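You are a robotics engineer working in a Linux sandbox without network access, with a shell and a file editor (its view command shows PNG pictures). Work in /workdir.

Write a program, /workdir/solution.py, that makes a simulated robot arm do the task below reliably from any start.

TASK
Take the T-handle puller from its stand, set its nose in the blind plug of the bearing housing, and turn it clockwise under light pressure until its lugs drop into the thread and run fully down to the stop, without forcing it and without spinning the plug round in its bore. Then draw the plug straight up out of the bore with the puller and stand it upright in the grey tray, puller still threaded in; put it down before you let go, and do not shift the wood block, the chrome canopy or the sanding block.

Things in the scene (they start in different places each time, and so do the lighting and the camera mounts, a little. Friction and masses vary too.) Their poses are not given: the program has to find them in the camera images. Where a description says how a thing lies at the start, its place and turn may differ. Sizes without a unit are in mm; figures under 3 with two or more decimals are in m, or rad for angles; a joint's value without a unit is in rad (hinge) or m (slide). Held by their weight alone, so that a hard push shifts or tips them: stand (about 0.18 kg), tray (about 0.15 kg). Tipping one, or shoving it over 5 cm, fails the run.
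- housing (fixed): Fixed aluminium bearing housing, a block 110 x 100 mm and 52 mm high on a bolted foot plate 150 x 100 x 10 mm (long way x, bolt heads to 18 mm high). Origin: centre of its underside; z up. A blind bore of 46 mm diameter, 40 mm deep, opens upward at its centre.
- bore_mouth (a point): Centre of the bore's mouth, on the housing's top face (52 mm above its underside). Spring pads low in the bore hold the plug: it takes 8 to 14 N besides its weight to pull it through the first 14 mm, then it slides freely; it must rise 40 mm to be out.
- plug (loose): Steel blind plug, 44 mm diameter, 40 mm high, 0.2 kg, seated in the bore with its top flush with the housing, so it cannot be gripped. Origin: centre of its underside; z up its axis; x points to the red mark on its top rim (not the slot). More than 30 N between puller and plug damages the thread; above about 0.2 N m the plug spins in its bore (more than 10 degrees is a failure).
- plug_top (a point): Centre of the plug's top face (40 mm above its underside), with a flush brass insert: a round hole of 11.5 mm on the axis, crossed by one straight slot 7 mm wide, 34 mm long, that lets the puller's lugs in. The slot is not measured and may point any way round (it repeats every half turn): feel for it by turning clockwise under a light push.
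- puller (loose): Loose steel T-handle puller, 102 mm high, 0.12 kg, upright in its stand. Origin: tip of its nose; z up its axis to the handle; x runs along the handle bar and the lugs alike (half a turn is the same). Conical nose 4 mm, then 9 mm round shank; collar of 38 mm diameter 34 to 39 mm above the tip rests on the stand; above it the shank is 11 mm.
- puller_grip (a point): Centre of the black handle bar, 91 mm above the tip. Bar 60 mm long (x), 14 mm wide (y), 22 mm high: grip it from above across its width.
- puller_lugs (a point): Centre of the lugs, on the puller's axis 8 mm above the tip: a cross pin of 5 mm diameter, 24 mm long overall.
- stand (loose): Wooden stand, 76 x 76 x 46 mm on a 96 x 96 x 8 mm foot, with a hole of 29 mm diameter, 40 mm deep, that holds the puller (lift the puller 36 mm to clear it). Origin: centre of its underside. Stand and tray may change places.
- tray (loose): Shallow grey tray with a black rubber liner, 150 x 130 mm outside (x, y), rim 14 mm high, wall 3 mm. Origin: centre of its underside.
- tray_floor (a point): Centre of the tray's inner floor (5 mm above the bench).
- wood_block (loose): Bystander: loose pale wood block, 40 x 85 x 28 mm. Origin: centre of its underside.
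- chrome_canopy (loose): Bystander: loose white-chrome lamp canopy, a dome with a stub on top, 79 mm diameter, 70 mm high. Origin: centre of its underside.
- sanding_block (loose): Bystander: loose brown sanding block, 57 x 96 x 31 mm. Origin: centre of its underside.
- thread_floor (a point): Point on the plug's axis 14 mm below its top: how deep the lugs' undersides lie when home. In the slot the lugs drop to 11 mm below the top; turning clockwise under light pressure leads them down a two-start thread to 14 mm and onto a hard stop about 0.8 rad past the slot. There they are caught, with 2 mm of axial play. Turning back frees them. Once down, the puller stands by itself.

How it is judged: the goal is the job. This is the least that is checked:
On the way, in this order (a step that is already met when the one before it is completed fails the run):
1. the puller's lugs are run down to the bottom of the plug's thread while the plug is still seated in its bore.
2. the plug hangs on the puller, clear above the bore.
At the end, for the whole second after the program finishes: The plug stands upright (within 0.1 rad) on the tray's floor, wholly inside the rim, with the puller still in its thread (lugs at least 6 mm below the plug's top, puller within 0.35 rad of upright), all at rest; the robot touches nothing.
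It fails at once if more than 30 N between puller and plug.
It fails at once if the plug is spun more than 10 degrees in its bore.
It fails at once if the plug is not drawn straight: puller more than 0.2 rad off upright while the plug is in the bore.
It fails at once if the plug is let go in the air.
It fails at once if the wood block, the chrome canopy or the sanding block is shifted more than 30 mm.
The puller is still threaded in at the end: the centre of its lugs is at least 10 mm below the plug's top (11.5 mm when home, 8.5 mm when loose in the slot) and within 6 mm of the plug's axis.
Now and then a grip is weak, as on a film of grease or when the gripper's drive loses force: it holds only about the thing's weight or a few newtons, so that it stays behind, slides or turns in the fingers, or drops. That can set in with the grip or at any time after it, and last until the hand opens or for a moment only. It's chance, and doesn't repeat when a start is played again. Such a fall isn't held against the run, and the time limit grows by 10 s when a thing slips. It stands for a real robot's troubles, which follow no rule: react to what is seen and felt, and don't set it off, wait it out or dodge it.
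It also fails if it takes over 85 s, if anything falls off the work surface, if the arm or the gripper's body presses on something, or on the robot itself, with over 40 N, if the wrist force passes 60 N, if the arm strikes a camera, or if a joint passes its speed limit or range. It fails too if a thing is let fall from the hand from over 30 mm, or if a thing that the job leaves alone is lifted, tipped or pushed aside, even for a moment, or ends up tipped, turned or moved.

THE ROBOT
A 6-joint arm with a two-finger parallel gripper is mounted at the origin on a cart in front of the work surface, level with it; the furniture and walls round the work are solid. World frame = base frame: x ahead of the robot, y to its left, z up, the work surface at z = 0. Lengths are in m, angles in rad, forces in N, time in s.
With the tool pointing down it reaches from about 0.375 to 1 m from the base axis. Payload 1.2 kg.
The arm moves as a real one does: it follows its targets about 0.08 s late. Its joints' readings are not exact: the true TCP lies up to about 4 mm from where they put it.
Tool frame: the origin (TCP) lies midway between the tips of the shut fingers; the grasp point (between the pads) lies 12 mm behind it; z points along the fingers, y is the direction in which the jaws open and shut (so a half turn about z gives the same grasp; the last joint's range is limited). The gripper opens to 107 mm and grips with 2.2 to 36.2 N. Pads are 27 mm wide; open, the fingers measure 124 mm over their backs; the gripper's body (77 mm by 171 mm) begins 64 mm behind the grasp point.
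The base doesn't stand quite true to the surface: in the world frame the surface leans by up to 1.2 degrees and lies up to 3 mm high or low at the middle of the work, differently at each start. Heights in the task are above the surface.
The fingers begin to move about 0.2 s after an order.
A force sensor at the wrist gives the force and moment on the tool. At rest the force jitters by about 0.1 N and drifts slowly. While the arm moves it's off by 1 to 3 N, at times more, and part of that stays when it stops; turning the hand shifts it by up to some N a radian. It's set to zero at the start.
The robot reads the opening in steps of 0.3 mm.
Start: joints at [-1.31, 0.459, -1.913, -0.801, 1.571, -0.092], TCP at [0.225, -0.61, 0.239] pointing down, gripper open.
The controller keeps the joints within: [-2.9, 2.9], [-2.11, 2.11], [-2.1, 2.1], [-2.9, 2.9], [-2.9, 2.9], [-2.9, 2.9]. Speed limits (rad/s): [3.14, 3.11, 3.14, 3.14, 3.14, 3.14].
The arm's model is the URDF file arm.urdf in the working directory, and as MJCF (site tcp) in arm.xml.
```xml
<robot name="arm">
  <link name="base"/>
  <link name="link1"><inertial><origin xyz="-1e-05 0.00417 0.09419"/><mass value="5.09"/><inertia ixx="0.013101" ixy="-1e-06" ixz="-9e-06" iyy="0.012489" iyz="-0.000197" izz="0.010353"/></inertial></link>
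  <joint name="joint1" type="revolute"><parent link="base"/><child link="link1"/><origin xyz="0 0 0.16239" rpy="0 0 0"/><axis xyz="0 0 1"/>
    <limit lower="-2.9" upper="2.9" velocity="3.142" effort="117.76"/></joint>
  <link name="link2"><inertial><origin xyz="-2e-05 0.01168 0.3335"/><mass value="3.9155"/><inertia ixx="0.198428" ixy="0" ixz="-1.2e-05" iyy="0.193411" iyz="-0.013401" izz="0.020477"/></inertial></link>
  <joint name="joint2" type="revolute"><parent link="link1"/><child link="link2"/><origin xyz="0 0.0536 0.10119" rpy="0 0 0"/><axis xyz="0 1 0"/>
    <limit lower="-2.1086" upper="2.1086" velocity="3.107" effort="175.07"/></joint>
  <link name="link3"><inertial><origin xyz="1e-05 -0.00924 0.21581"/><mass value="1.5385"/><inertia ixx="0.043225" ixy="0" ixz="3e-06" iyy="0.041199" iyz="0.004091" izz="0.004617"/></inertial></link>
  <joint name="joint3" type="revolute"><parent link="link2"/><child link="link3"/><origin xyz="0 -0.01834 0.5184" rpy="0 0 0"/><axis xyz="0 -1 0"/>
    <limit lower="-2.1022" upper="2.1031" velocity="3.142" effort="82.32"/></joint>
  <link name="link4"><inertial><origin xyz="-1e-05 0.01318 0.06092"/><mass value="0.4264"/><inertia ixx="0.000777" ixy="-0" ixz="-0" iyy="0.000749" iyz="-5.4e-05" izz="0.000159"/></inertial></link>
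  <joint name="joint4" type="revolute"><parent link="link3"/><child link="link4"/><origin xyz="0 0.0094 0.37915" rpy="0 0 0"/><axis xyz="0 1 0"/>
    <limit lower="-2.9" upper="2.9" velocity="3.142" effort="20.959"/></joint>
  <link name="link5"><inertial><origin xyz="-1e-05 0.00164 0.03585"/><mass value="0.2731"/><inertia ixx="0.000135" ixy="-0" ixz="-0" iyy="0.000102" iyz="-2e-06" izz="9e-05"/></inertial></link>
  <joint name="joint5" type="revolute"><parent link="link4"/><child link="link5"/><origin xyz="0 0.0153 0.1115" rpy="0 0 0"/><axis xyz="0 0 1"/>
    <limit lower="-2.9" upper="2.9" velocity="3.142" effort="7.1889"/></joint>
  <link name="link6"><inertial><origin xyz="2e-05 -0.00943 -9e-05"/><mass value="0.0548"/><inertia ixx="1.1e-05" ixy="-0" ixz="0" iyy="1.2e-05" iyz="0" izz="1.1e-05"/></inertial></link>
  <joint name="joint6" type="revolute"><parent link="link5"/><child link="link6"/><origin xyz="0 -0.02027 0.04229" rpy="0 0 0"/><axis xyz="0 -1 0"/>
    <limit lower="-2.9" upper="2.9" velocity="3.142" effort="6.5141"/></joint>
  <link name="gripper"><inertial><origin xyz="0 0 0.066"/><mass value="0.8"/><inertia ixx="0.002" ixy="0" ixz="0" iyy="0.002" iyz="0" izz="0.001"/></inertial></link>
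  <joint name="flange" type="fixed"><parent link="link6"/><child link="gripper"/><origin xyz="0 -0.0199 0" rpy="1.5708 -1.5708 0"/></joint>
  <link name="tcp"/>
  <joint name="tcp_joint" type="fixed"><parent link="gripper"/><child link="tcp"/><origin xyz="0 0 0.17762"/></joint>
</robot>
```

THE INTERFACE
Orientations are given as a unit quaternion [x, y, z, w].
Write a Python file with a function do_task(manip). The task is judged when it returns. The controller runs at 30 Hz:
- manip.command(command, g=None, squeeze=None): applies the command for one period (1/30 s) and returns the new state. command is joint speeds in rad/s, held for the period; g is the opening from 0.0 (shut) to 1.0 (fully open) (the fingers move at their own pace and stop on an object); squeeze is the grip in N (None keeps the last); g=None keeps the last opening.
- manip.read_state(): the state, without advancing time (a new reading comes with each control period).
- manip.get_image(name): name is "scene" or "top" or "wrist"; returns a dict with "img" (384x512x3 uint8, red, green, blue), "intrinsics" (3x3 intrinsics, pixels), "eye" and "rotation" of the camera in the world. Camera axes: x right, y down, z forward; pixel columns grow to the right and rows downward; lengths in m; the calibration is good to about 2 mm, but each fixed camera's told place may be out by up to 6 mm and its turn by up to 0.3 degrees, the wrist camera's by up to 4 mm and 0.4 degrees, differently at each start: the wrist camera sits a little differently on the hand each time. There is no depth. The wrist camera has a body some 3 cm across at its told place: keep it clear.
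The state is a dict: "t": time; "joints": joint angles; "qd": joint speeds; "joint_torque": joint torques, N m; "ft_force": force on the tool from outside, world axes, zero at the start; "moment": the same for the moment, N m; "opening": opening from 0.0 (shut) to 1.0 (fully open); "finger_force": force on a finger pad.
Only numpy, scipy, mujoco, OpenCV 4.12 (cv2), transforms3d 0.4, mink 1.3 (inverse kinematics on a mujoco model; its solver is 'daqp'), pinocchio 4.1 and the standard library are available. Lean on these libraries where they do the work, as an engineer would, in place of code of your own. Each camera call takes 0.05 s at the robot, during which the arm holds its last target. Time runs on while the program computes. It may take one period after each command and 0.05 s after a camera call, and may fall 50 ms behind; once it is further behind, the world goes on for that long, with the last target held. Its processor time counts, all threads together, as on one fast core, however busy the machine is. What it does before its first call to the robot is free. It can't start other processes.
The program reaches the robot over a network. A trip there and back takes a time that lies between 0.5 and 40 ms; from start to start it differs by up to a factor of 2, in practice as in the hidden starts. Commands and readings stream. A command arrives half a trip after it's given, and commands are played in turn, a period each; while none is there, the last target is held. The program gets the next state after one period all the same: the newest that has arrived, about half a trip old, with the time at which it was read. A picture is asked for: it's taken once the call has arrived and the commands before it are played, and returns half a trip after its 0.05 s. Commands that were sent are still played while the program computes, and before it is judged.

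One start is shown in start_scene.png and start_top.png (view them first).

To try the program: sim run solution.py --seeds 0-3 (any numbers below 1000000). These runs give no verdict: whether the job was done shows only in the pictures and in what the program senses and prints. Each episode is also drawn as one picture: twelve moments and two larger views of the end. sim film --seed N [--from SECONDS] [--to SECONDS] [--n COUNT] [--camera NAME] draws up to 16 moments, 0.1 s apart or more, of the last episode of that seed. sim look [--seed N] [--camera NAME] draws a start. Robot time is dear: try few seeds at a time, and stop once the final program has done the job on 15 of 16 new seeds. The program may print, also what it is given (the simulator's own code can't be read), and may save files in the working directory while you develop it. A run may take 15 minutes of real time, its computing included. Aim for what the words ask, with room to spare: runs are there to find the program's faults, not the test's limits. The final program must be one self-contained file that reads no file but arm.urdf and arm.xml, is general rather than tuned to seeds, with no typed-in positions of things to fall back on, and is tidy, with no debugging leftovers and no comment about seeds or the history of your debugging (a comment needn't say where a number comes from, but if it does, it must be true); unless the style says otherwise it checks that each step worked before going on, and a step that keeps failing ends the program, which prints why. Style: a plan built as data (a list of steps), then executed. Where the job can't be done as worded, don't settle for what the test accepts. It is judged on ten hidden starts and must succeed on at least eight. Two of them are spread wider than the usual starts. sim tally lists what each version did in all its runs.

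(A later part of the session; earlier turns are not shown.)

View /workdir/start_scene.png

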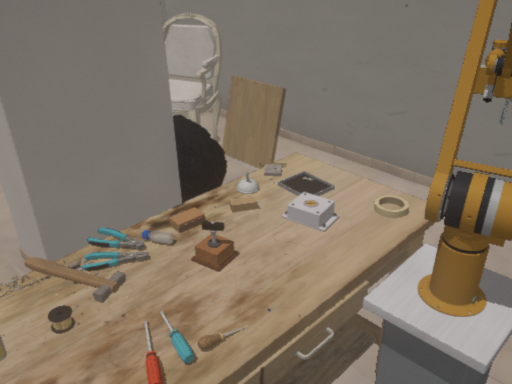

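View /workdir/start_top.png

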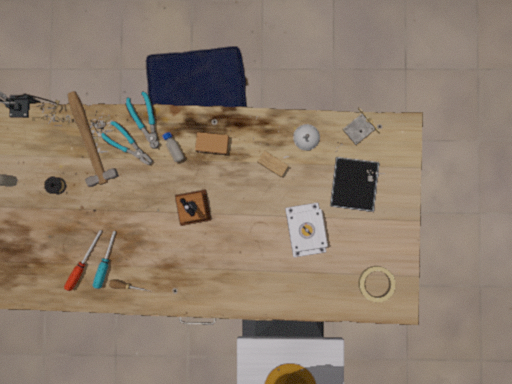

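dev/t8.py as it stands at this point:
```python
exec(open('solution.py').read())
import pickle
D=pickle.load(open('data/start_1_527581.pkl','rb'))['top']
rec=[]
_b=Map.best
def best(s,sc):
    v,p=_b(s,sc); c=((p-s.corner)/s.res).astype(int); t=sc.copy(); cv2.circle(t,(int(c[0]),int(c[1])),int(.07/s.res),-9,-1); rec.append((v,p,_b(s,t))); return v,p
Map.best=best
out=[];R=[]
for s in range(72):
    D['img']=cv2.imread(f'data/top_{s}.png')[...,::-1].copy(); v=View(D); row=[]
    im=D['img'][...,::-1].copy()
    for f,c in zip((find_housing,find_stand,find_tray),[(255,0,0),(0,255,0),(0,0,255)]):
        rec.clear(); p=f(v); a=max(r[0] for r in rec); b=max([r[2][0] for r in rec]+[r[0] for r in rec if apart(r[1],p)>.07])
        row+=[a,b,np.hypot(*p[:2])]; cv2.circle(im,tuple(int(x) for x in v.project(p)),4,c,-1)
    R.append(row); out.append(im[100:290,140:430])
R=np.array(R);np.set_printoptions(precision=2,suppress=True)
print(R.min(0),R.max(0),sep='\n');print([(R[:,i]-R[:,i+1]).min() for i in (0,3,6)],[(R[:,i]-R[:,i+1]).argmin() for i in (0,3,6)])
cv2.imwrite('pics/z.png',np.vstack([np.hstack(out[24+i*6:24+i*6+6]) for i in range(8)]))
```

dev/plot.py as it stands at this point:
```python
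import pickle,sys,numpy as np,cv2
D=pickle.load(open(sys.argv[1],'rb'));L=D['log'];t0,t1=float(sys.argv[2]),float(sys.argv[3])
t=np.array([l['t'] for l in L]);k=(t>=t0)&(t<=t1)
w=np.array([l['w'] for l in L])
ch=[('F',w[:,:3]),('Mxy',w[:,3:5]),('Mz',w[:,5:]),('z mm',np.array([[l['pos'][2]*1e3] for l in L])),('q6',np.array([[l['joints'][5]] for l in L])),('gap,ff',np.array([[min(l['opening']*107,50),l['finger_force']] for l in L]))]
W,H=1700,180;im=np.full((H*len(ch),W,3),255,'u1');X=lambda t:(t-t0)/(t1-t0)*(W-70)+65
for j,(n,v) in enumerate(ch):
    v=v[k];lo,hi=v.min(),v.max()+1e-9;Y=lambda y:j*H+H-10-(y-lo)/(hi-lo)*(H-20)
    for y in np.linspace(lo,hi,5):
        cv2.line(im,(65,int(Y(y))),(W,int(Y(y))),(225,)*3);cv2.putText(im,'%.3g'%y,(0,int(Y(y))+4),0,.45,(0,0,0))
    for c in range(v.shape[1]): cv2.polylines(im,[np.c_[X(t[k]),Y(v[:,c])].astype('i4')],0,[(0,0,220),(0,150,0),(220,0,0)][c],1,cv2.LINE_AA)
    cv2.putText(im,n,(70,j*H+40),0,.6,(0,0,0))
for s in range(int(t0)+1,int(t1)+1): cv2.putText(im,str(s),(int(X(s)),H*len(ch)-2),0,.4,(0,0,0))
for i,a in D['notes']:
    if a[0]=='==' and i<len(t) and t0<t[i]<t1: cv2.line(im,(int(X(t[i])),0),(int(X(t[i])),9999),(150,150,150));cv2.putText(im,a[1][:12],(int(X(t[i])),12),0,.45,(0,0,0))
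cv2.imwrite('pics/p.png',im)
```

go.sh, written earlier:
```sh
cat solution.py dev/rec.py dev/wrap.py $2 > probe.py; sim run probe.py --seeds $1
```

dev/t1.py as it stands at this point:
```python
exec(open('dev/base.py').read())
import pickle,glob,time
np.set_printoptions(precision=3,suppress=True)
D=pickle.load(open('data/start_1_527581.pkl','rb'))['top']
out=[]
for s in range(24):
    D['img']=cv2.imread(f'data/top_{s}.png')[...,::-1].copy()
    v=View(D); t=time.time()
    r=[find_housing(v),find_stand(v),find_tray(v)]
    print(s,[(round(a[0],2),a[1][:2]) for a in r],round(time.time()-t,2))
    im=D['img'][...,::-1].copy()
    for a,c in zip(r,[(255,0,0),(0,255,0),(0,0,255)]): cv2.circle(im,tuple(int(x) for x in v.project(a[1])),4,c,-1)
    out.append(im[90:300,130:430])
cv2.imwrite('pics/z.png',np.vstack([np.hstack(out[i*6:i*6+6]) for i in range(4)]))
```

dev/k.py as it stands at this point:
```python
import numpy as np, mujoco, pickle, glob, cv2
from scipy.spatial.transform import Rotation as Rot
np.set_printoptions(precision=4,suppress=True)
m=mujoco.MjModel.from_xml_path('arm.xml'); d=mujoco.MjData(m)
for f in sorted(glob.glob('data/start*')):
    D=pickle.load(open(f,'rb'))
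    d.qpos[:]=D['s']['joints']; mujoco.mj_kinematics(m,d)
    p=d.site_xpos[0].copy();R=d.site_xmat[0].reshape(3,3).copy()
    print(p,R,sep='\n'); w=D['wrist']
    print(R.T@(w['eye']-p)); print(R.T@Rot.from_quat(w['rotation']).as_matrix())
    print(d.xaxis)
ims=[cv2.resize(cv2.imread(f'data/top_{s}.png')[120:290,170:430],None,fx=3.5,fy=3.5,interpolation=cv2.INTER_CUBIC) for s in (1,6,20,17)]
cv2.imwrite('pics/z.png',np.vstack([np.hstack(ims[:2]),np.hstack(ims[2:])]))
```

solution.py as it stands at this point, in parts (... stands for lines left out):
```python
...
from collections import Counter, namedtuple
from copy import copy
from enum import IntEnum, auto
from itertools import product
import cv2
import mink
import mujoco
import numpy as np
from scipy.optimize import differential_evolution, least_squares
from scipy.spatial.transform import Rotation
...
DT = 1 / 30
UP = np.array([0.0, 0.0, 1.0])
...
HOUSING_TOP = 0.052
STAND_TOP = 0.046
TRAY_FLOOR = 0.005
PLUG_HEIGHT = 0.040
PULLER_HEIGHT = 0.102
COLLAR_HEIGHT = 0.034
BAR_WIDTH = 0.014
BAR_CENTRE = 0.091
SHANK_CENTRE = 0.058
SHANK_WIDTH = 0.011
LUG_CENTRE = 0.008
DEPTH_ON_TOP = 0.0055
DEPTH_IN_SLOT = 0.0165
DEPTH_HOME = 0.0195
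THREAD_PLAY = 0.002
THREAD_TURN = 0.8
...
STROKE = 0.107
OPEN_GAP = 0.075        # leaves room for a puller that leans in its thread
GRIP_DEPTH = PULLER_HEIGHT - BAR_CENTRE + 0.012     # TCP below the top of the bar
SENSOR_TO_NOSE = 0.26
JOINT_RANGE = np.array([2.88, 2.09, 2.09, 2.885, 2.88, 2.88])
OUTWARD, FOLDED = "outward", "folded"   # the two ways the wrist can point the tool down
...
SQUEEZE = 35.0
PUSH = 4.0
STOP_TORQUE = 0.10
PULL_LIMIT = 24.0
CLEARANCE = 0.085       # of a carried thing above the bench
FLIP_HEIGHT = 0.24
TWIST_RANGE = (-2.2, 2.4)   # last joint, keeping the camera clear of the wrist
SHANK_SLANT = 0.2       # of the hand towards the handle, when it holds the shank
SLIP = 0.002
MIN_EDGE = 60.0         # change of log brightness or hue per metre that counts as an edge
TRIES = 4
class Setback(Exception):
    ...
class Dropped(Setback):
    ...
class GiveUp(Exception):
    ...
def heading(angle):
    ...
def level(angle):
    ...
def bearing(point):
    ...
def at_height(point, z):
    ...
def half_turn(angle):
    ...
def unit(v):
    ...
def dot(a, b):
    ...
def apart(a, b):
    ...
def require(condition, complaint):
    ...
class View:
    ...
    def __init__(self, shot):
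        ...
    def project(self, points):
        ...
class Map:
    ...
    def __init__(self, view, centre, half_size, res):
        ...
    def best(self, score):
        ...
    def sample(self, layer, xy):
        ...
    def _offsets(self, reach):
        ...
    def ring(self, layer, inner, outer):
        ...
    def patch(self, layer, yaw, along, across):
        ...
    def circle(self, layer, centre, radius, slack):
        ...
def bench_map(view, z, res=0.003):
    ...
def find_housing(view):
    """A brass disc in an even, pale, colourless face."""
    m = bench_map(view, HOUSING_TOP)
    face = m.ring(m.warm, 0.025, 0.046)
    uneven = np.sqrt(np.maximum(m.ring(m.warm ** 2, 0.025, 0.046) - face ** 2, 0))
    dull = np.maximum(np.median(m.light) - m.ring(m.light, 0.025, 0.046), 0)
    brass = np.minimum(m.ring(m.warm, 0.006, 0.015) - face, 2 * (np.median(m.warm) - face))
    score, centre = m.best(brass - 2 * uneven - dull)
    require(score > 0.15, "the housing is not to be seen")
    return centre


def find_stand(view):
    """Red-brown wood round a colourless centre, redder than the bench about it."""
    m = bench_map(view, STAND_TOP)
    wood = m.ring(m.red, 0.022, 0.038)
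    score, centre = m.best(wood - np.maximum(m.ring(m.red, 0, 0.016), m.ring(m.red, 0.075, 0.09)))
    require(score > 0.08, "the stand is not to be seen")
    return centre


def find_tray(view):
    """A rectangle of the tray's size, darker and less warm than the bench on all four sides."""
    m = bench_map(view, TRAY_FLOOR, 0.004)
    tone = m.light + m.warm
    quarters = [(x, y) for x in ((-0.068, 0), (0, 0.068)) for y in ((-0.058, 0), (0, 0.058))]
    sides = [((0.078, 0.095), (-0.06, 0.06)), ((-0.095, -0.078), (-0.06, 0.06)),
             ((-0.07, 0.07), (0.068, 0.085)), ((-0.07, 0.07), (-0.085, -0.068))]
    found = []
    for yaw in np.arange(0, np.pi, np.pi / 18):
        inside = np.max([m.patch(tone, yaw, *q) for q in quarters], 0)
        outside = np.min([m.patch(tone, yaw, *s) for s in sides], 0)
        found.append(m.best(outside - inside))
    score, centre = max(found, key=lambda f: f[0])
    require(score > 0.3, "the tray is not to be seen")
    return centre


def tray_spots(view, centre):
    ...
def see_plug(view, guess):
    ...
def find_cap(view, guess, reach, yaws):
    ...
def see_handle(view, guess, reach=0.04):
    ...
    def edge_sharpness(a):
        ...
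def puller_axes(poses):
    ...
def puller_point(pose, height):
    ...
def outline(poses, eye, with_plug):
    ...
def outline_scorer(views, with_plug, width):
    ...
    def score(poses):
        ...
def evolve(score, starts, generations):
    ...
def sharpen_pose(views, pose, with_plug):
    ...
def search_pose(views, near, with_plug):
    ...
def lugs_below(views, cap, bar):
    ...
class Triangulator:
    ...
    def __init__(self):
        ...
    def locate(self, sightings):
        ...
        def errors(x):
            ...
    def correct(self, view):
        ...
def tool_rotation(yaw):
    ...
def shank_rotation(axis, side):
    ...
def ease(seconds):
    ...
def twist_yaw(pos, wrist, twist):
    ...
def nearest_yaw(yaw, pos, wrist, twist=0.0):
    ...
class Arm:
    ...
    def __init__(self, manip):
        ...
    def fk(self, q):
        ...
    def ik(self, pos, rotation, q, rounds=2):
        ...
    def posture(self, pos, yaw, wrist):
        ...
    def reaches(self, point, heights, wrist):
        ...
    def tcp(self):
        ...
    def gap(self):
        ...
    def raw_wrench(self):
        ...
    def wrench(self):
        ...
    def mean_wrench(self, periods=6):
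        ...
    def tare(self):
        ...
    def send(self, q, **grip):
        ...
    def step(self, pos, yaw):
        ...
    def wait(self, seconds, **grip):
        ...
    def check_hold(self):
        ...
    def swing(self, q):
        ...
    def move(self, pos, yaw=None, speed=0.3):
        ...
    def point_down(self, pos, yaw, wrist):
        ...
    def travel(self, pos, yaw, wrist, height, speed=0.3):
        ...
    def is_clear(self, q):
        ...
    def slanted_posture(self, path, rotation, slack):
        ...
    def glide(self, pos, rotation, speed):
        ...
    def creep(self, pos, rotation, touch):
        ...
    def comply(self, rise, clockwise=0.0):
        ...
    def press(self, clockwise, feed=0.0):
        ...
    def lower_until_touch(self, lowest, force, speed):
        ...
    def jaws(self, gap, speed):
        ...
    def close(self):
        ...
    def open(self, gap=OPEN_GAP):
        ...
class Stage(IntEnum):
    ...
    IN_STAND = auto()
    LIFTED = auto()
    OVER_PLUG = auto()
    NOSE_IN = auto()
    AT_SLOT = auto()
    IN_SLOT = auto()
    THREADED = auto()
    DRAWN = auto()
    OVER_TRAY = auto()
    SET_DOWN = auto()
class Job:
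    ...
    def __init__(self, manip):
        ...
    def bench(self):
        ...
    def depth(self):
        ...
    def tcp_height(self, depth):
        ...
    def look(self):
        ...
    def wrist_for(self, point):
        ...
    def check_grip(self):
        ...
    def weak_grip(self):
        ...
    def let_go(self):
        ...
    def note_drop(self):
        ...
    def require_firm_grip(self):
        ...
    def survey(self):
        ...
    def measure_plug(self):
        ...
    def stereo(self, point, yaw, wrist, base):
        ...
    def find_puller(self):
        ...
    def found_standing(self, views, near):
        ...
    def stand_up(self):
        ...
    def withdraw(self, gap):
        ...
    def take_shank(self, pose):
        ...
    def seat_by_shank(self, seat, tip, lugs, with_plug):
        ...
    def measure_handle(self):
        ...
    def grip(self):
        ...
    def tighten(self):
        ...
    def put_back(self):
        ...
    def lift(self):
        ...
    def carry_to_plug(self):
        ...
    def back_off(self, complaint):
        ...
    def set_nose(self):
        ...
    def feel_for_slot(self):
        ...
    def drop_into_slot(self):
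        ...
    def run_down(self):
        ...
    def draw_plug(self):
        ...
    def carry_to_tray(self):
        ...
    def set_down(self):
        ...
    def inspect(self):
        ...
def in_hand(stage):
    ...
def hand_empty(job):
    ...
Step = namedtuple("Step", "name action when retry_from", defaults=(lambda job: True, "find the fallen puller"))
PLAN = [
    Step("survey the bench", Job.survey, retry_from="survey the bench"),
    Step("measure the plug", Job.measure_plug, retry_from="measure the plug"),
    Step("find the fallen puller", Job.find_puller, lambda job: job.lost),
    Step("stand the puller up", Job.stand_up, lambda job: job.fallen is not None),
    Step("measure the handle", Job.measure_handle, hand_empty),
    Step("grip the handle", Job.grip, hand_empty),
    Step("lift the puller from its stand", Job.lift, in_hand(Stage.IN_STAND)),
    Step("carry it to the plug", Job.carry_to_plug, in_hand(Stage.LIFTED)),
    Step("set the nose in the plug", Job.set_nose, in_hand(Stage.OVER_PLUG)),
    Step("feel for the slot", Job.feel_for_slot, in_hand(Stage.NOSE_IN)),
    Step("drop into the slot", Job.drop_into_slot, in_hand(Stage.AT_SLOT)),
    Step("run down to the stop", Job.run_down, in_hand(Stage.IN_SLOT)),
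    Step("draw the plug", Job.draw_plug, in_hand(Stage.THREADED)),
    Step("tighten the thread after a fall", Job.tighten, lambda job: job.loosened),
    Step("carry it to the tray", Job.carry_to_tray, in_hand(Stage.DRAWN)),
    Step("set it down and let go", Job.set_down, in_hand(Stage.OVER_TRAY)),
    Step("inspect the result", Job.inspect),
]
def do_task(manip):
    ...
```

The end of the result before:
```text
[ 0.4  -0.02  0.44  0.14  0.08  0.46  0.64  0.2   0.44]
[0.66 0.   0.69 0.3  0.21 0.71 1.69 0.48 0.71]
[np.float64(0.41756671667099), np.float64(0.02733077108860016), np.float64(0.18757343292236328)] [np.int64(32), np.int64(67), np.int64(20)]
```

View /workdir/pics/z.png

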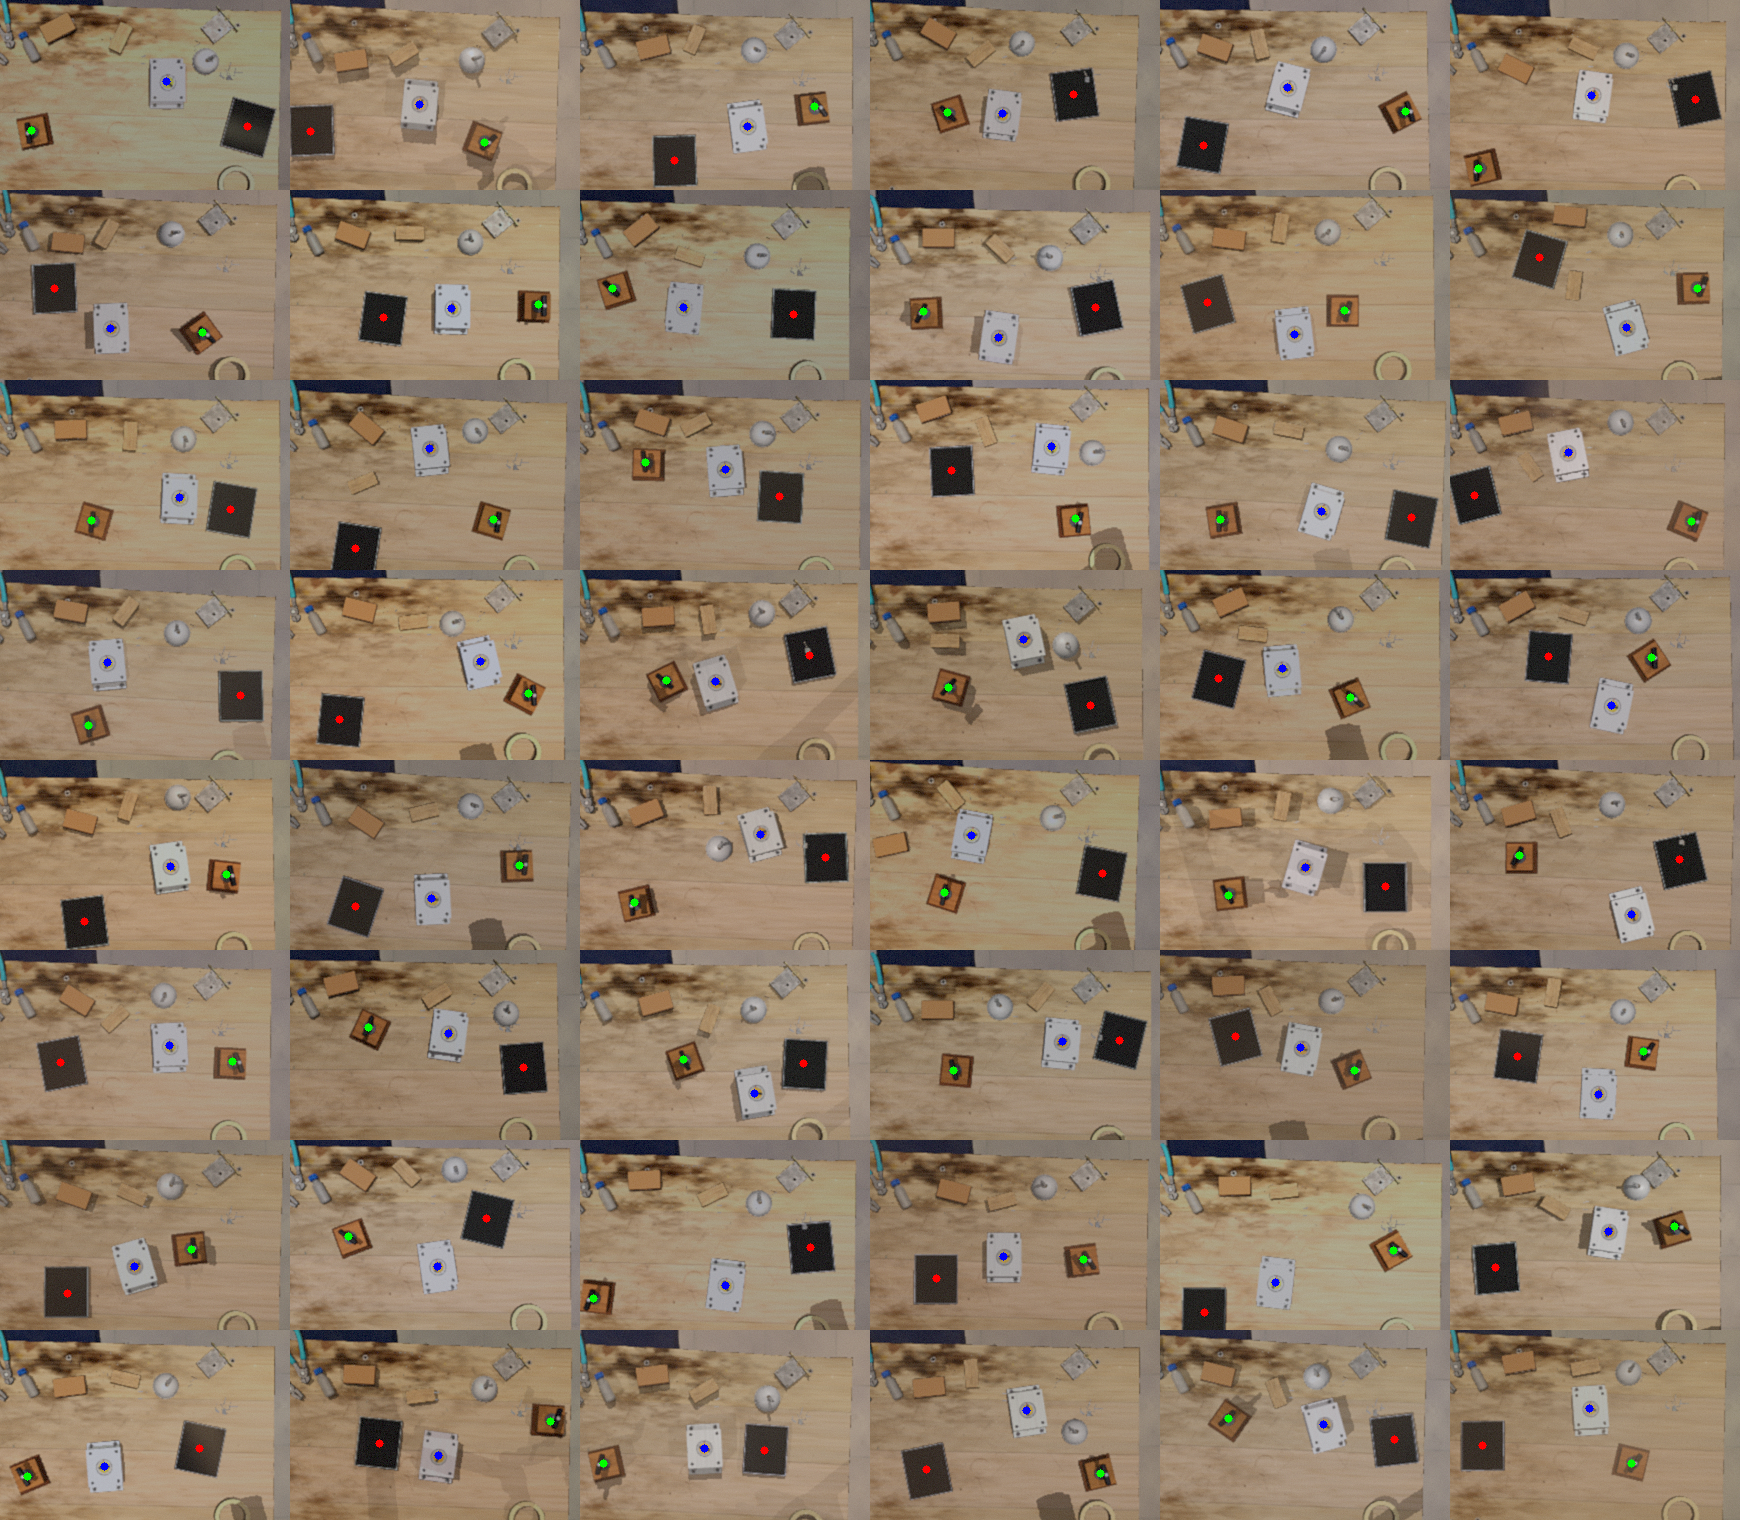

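```bash
cd /workdir; cat > dev/t9.py <<'E'
exec(open('solution.py').read())
import pickle
D=pickle.load(open('data/start_1_527581.pkl','rb'))['top']
def two(m,sc):
    v,p=m.best(sc); c=((p-m.corner)/m.res).astype(int); t=sc.copy(); cv2.circle(t,(int(c[0]),int(c[1])),int(.09/m.res),-9,-1); return v,p,*m.best(t)
R={}
for s in range(72):
    D['img']=cv2.imread(f'data/top_{s}.png')[...,::-1].copy(); v=View(D)
    m=bench_map(v,STAND_TOP); ref=find_stand(v)
    red=np.clip(m.red-np.median(m.red),0,.35)
    wood=m.ring(red,.022,.038)
    base=wood-np.maximum(m.ring(red,0,.016),m.ring(red,.075,.09))
    darkc=m.ring(m.light,.075,.09)-m.ring(m.light,0,.016)
    for k,sc in dict(clip=base,dark=np.minimum(base,darkc/3),dk2=base+wood-m.ring(red,.075,.09)+np.minimum(darkc-.5,0)).items():
        r=two(m,sc); R.setdefault(k,[]).append((r[0],r[2],r[2]/r[0],apart(r[1],ref)))
    if s%2==0:
      m=bench_map(v,TRAY_FLOOR,.004); ref=find_tray(v)
      quarters = [(x, y) for x in ((-0.068, 0), (0, 0.068)) for y in ((-0.058, 0), (0, 0.058))]
      sides = [((0.078, 0.095), (-0.06, 0.06)), ((-0.095, -0.078), (-0.06, 0.06)),((-0.07, 0.07), (0.068, 0.085)), ((-0.07, 0.07), (-0.085, -0.068))]
      for k,tone in dict(t1=m.light+m.warm,t2=m.light+2*np.abs(m.warm),t3=m.light+np.abs(m.warm)).items():
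        sc=np.max([np.min([m.patch(tone, yaw, *q) for q in sides], 0)-np.max([m.patch(tone, yaw, *q) for q in quarters], 0) for yaw in np.arange(0,np.pi,np.pi/18)],0)
        r=two(m,sc); R.setdefault(k,[]).append((r[0],r[2],r[2]/r[0],apart(r[1],ref)))
np.set_printoptions(precision=3,suppress=True)
for k,r in R.items(): print(k,np.min(r,0),np.max(r,0))
E
python3 dev/t9.py
```

```text
clip [0.138 0.063 0.287 0.   ] [0.3   0.116 0.52  0.007]
dark [0.135 0.021 0.107 0.   ] [0.263 0.062 0.296 0.013]
dk2 [ 0.199 -0.005 -0.014  0.   ] [0.599 0.108 0.258 0.013]
t1 [0.645 0.242 0.231 0.   ] [1.547 0.457 0.709 0.   ]
t2 [0.672 0.155 0.114 0.   ] [1.839 0.446 0.491 0.006]
t3 [0.645 0.103 0.074 0.   ] [1.533 0.295 0.328 0.   ]
```

```bash
cd /workdir; python3 - <<'E'
exec(open('dev/ed.py').read())
between('    """Red-brown wood round','    return centre\n\n\ndef find_tray','''    """Red-brown wood round a dark, colourless centre, redder than the bench about it."""
    m = bench_map(view, STAND_TOP)
    red = np.clip(m.red - np.median(m.red), 0, 0.35)
    wood = m.ring(red, 0.022, 0.038) - np.maximum(m.ring(red, 0, 0.016), m.ring(red, 0.075, 0.09))
    dark = m.ring(m.light, 0.075, 0.09) - m.ring(m.light, 0, 0.016)
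    score, centre = m.best(np.minimum(wood, dark / 3))
    require(score > 0.06, "the stand is not to be seen")
''')
rep("tone = m.light + m.warm","tone = m.light + np.abs(m.warm)")
rep("darker and less warm than","darker and greyer than")
save()
E
python3 dev/t8.py; sh dev/go.sh 16 dev/i_b.py | grep -v saved; sh dev/go.sh 10 dev/i_a.py| grep -v saved
cat > dev/i_c.py <<'E'

_t=Arm.travel
Arm.travel=lambda s,p,y,w,h,speed=.3: _t(s,p,y,w,h,.3 if speed==.15 else speed)
E
(cat dev/inj2.py dev/i_c.py; echo '_inject("carry it to the tray",0.3)') > dev/i_d.py; sh dev/go.sh 21 dev/i_d.py| grep -v saved
```

```text
[ 0.4  -0.02  0.44  0.13  0.02  0.47  0.64  0.08  0.44]
[0.66 0.   0.69 0.26 0.06 0.71 1.65 0.45 0.71]
[np.float64(0.41756671667099), np.float64(0.10763987340033054), np.float64(0.4333658218383789)] [np.int64(32), np.int64(71), np.int64(20)]
seed 16: ran (74.75 s, 0.87 s of it while the program computed)
  peaks (forces smoothed over 0.04 s; joint_speed as a share of its limit): {'wrist_N': 15.02, 'joint_speed': 0.76}
  printed:
    0.0 survey [0.45  0.109 0.052] [ 0.57  -0.251  0.046] [0.432 0.336 0.005] folded folded folded
    9.4 located [0.4526 0.1157 0.0592] mount [ 0.0007 -0.0002  0.0008  0.     -0.0012 -0.0003] miss 0.2088
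    13.7 located [ 0.573  -0.2404  0.125 ] mount [ 0.0014 -0.0009  0.0015  0.0002 -0.001  -0.0001] miss 0.4702
    22.6 depth 0.0051 [ 0.0662 -0.0302  4.7631 -0.0004 -0.0279  0.0188]
    24.4 slot felt at -0.1083 0.0062
    26.2 depth 0.0162 [-0.0163  0.3905  2.6899  0.1068  0.0049 -0.0134]
    31.8 turned 0.8436 depth 0.0191 0.014 [ 0.535  -0.3879  3.9249  0.0302 -0.1431  0.0987]
    35.5 weight 2.1115
    37.4 s, carry it to the tray: the puller slipped out of the fingers
    41.6 located [0.4587 0.3171 0.1332] mount [ 0.0014 -0.0009  0.0014  0.0002 -0.001  -0.0001] miss 0.0272
    44.1 located [0.4591 0.3173 0.1323] mount [ 0.0014 -0.0011  0.0018  0.0002 -0.001  -0.0001] miss 0.3045
    44.1 lugs [-0.0099 -0.0158 -0.0921]
    50.4 tightened 0.01 [ 0.122  -0.9102  1.8787 -0.0531  0.0967  0.0314]
    50.4 slide -0.0063 slipped True
    51.6 s, tighten the thread after a fall: the grip gave way
    53.9 located [0.4317 0.3032 0.1325] mount [ 0.0013 -0.001   0.0017  0.0002 -0.001  -0.0002] miss 0.1001
    53.9 lugs [-0.      0.0066 -0.0938]
    58.1 s, grip the handle: the fingers did not close on the bar
    62.2 located [0.4286 0.3093 0.1328] mount [ 0.0013 -0.0012  0.0019  0.0003 -0.0009 -0.0002] miss 0.292
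    62.2 lugs [ 0.0137  0.0032 -0.0929]
    66.2 tightened -0.75 [ 1.6645  0.283   3.9496  0.0056 -0.3966  0.0727]
    70.7 set down -0.0011 8.0842
    73.3 end [-0.0124 -0.0119  0.    ] 1.8326
    Done after 73.3 s.
seed 16 drawn, picture: /workdir/pics/film_20_16.png
1 run
seed 10: ran (83.48 s, 1.44 s of it while the program computed)
  peaks (forces smoothed over 0.04 s; joint_speed as a share of its limit): {'wrist_N': 11.96, 'joint_speed': 0.76}
  printed:
    0.0 survey [ 0.648 -0.077  0.052] [ 0.555 -0.32   0.046] [0.448 0.272 0.005] folded folded folded
    9.6 located [ 0.6479 -0.0768  0.0527] mount [ 0.0007  0.0009  0.0017  0.0022 -0.0012 -0.0003] miss 0.4466
    13.4 located [ 0.5557 -0.3214  0.1148] mount [ 0.0009  0.0008  0.0031  0.0022 -0.001  -0.0003] miss 0.4069
    18.9 s, carry it to the plug: the puller slipped out of the fingers
    22.8 search [0.9322 0.679  0.3808 0.3375 0.329  0.6229 0.6117]
    26.0 pose 0.8795 [ 0.6387 -0.1351  0.0545] [0.3029 0.7587 0.5767] [ 0.9489 -0.2966 -0.1082]
    33.7 shank 0.0102 [ 0.0002 -0.     -0.0002] [-0.0172 -0.4444 -0.0058 -0.0609  0.0293 -0.0036]
    43.1 seat 0.0 [ 0.0003 -0.0001 -0.0006] [-0.867   1.1553 10.1479  1.7962 -0.4485  0.1454]
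    52.4 located [ 0.5563 -0.3224  0.1151] mount [ 0.0006  0.0006  0.004   0.0022 -0.0011 -0.0005] miss 0.4078
    60.8 depth 0.0048 [-0.048  -0.0924  4.9608  0.005   0.022   0.0104]
    62.5 slot felt at -0.15 0.0059
    64.4 depth 0.0161 [ 0.1464 -0.3232  3.1936 -0.1083  0.0012  0.0113]
    70.0 turned 0.8325 depth 0.0188 0.014 [0.2565 0.5907 5.9826 0.2727 0.0796 0.0988]
    73.7 weight 2.5367
    79.4 set down 0.0054 8.827
    81.9 end [-0.0158 -0.0024  0.    ] 1.8344
    Done after 81.9 s.
seed 10 drawn, picture: /workdir/pics/film_21_10.png
1 run
seed 21: ran (66.42 s, 5.49 s of it while the program computed)
  peaks (forces smoothed over 0.04 s; joint_speed as a share of its limit): {'wrist_N': 12.95, 'joint_speed': 0.89}
  printed:
    0.0 survey [ 0.597 -0.014  0.052] [ 0.54  -0.272  0.046] [0.472 0.34  0.005] folded folded folded
    9.5 located [ 0.5934 -0.0144  0.0583] mount [-0.0012 -0.0009  0.0016 -0.0008  0.0019  0.0006] miss 0.4095
    13.3 located [ 0.5363 -0.2697  0.1249] mount [-0.0013 -0.0012  0.0027 -0.0007  0.0018  0.0006] miss 0.3423
    21.3 depth 0.0046 [ 0.674   0.2758  4.9397  0.0671 -0.0741  0.0008]
    23.2 slot felt at -0.1083 0.0056
    25.0 depth 0.0158 [ 0.6235 -0.1276  2.5921 -0.0217 -0.0286 -0.0031]
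    30.6 turned 0.845 depth 0.0187 0.0141 [ 0.6633 -1.8033  6.6041 -0.3385  0.134   0.0982]
    34.2 weight 2.4401
    35.8 s, carry it to the tray: the puller slipped out of the fingers
    39.8 located [0.4499 0.3218 0.037 ] mount [-0.0015 -0.0013  0.0021 -0.0007  0.002   0.    ] miss 0.3235
    39.8 search [0.6804 0.6342 0.619  0.5402 0.4781 0.4838 0.5712]
    43.5 pose 0.4389 [0.6198 0.5517 0.0151] [-0.6481 -0.0617  0.7591] [ 0.3243 -0.9242  0.2017]
    43.5 s, find the fallen puller: the puller is not to be seen
    46.8 located [0.4516 0.3208 0.0347] mount [-0.0016 -0.0011  0.0032 -0.0007  0.0022 -0.0007] miss 0.7278
    46.8 search [0.551  0.5685 0.5392 0.6455 0.5734 0.425  0.5468]
    49.9 pose 0.4234 [0.3988 0.2953 0.0131] [-0.859  0.495 -0.131] [0.0155 0.2809 0.9596]
    49.9 s, find the fallen puller: the puller is not to be seen
    54.0 located [0.4507 0.3222 0.0336] mount [-0.0017 -0.001   0.0035 -0.0008  0.0024 -0.0014] miss 0.2431
    54.0 search [0.6146 0.5701 0.5816 0.654  0.5748 0.4149 0.5373]
    58.0 pose 0.447 [0.4022 0.2883 0.0274] [-0.9769 -0.0423  0.2095] [ 0.2126 -0.0876  0.9732]
    58.0 s, find the fallen puller: the puller is not to be seen
    61.0 located [0.45   0.322  0.0386] mount [-0.0018 -0.001   0.0031 -0.0008  0.0025 -0.002 ] miss 0.4257
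    61.0 search [0.6915 0.5097 0.6149 0.6195 0.4656 0.5415 0.584 ]
    64.7 pose 0.4199 [0.6095 0.5405 0.0359] [-0.6048 -0.1758  0.7767] [ 0.3761 -0.9228  0.084 ]
    64.7 s, find the fallen puller: the puller is not to be seen
    Giving up: could not find the fallen puller.
seed 21 drawn, picture: /workdir/pics/film_22_21.png
1 run
```

```bash
cd /workdir; ls -t data/run*.pkl | head -3; F=$(ls -t data/run*.pkl | head -3); cp $F data/keep/; set -- $F; python3 - $1 <<'E'
import pickle,cv2,numpy as np,sys
S=[s for s in pickle.load(open(sys.argv[1],'rb'))['shots'] if s['name']=='wrist' and s['state']['t']>37]
I=[s['img'][...,::-1] for s in S[:8]]
cv2.imwrite('pics/z.png',np.vstack([np.hstack(I[:4]),np.hstack(I[4:])]))
E
python3 dev/plot.py $3 43 68;  sim film --seed 16 --from 44 --to 66 --n 16 --camera wrist
```

View /workdir/pics/z.png

View /workdir/pics/p.png

View /workdir/pics/part_2_16.png

```text
data/run_551572.pkl
data/run_535509.pkl
data/run_505302.pkl
picture: /workdir/pics/part_2_16.png
```

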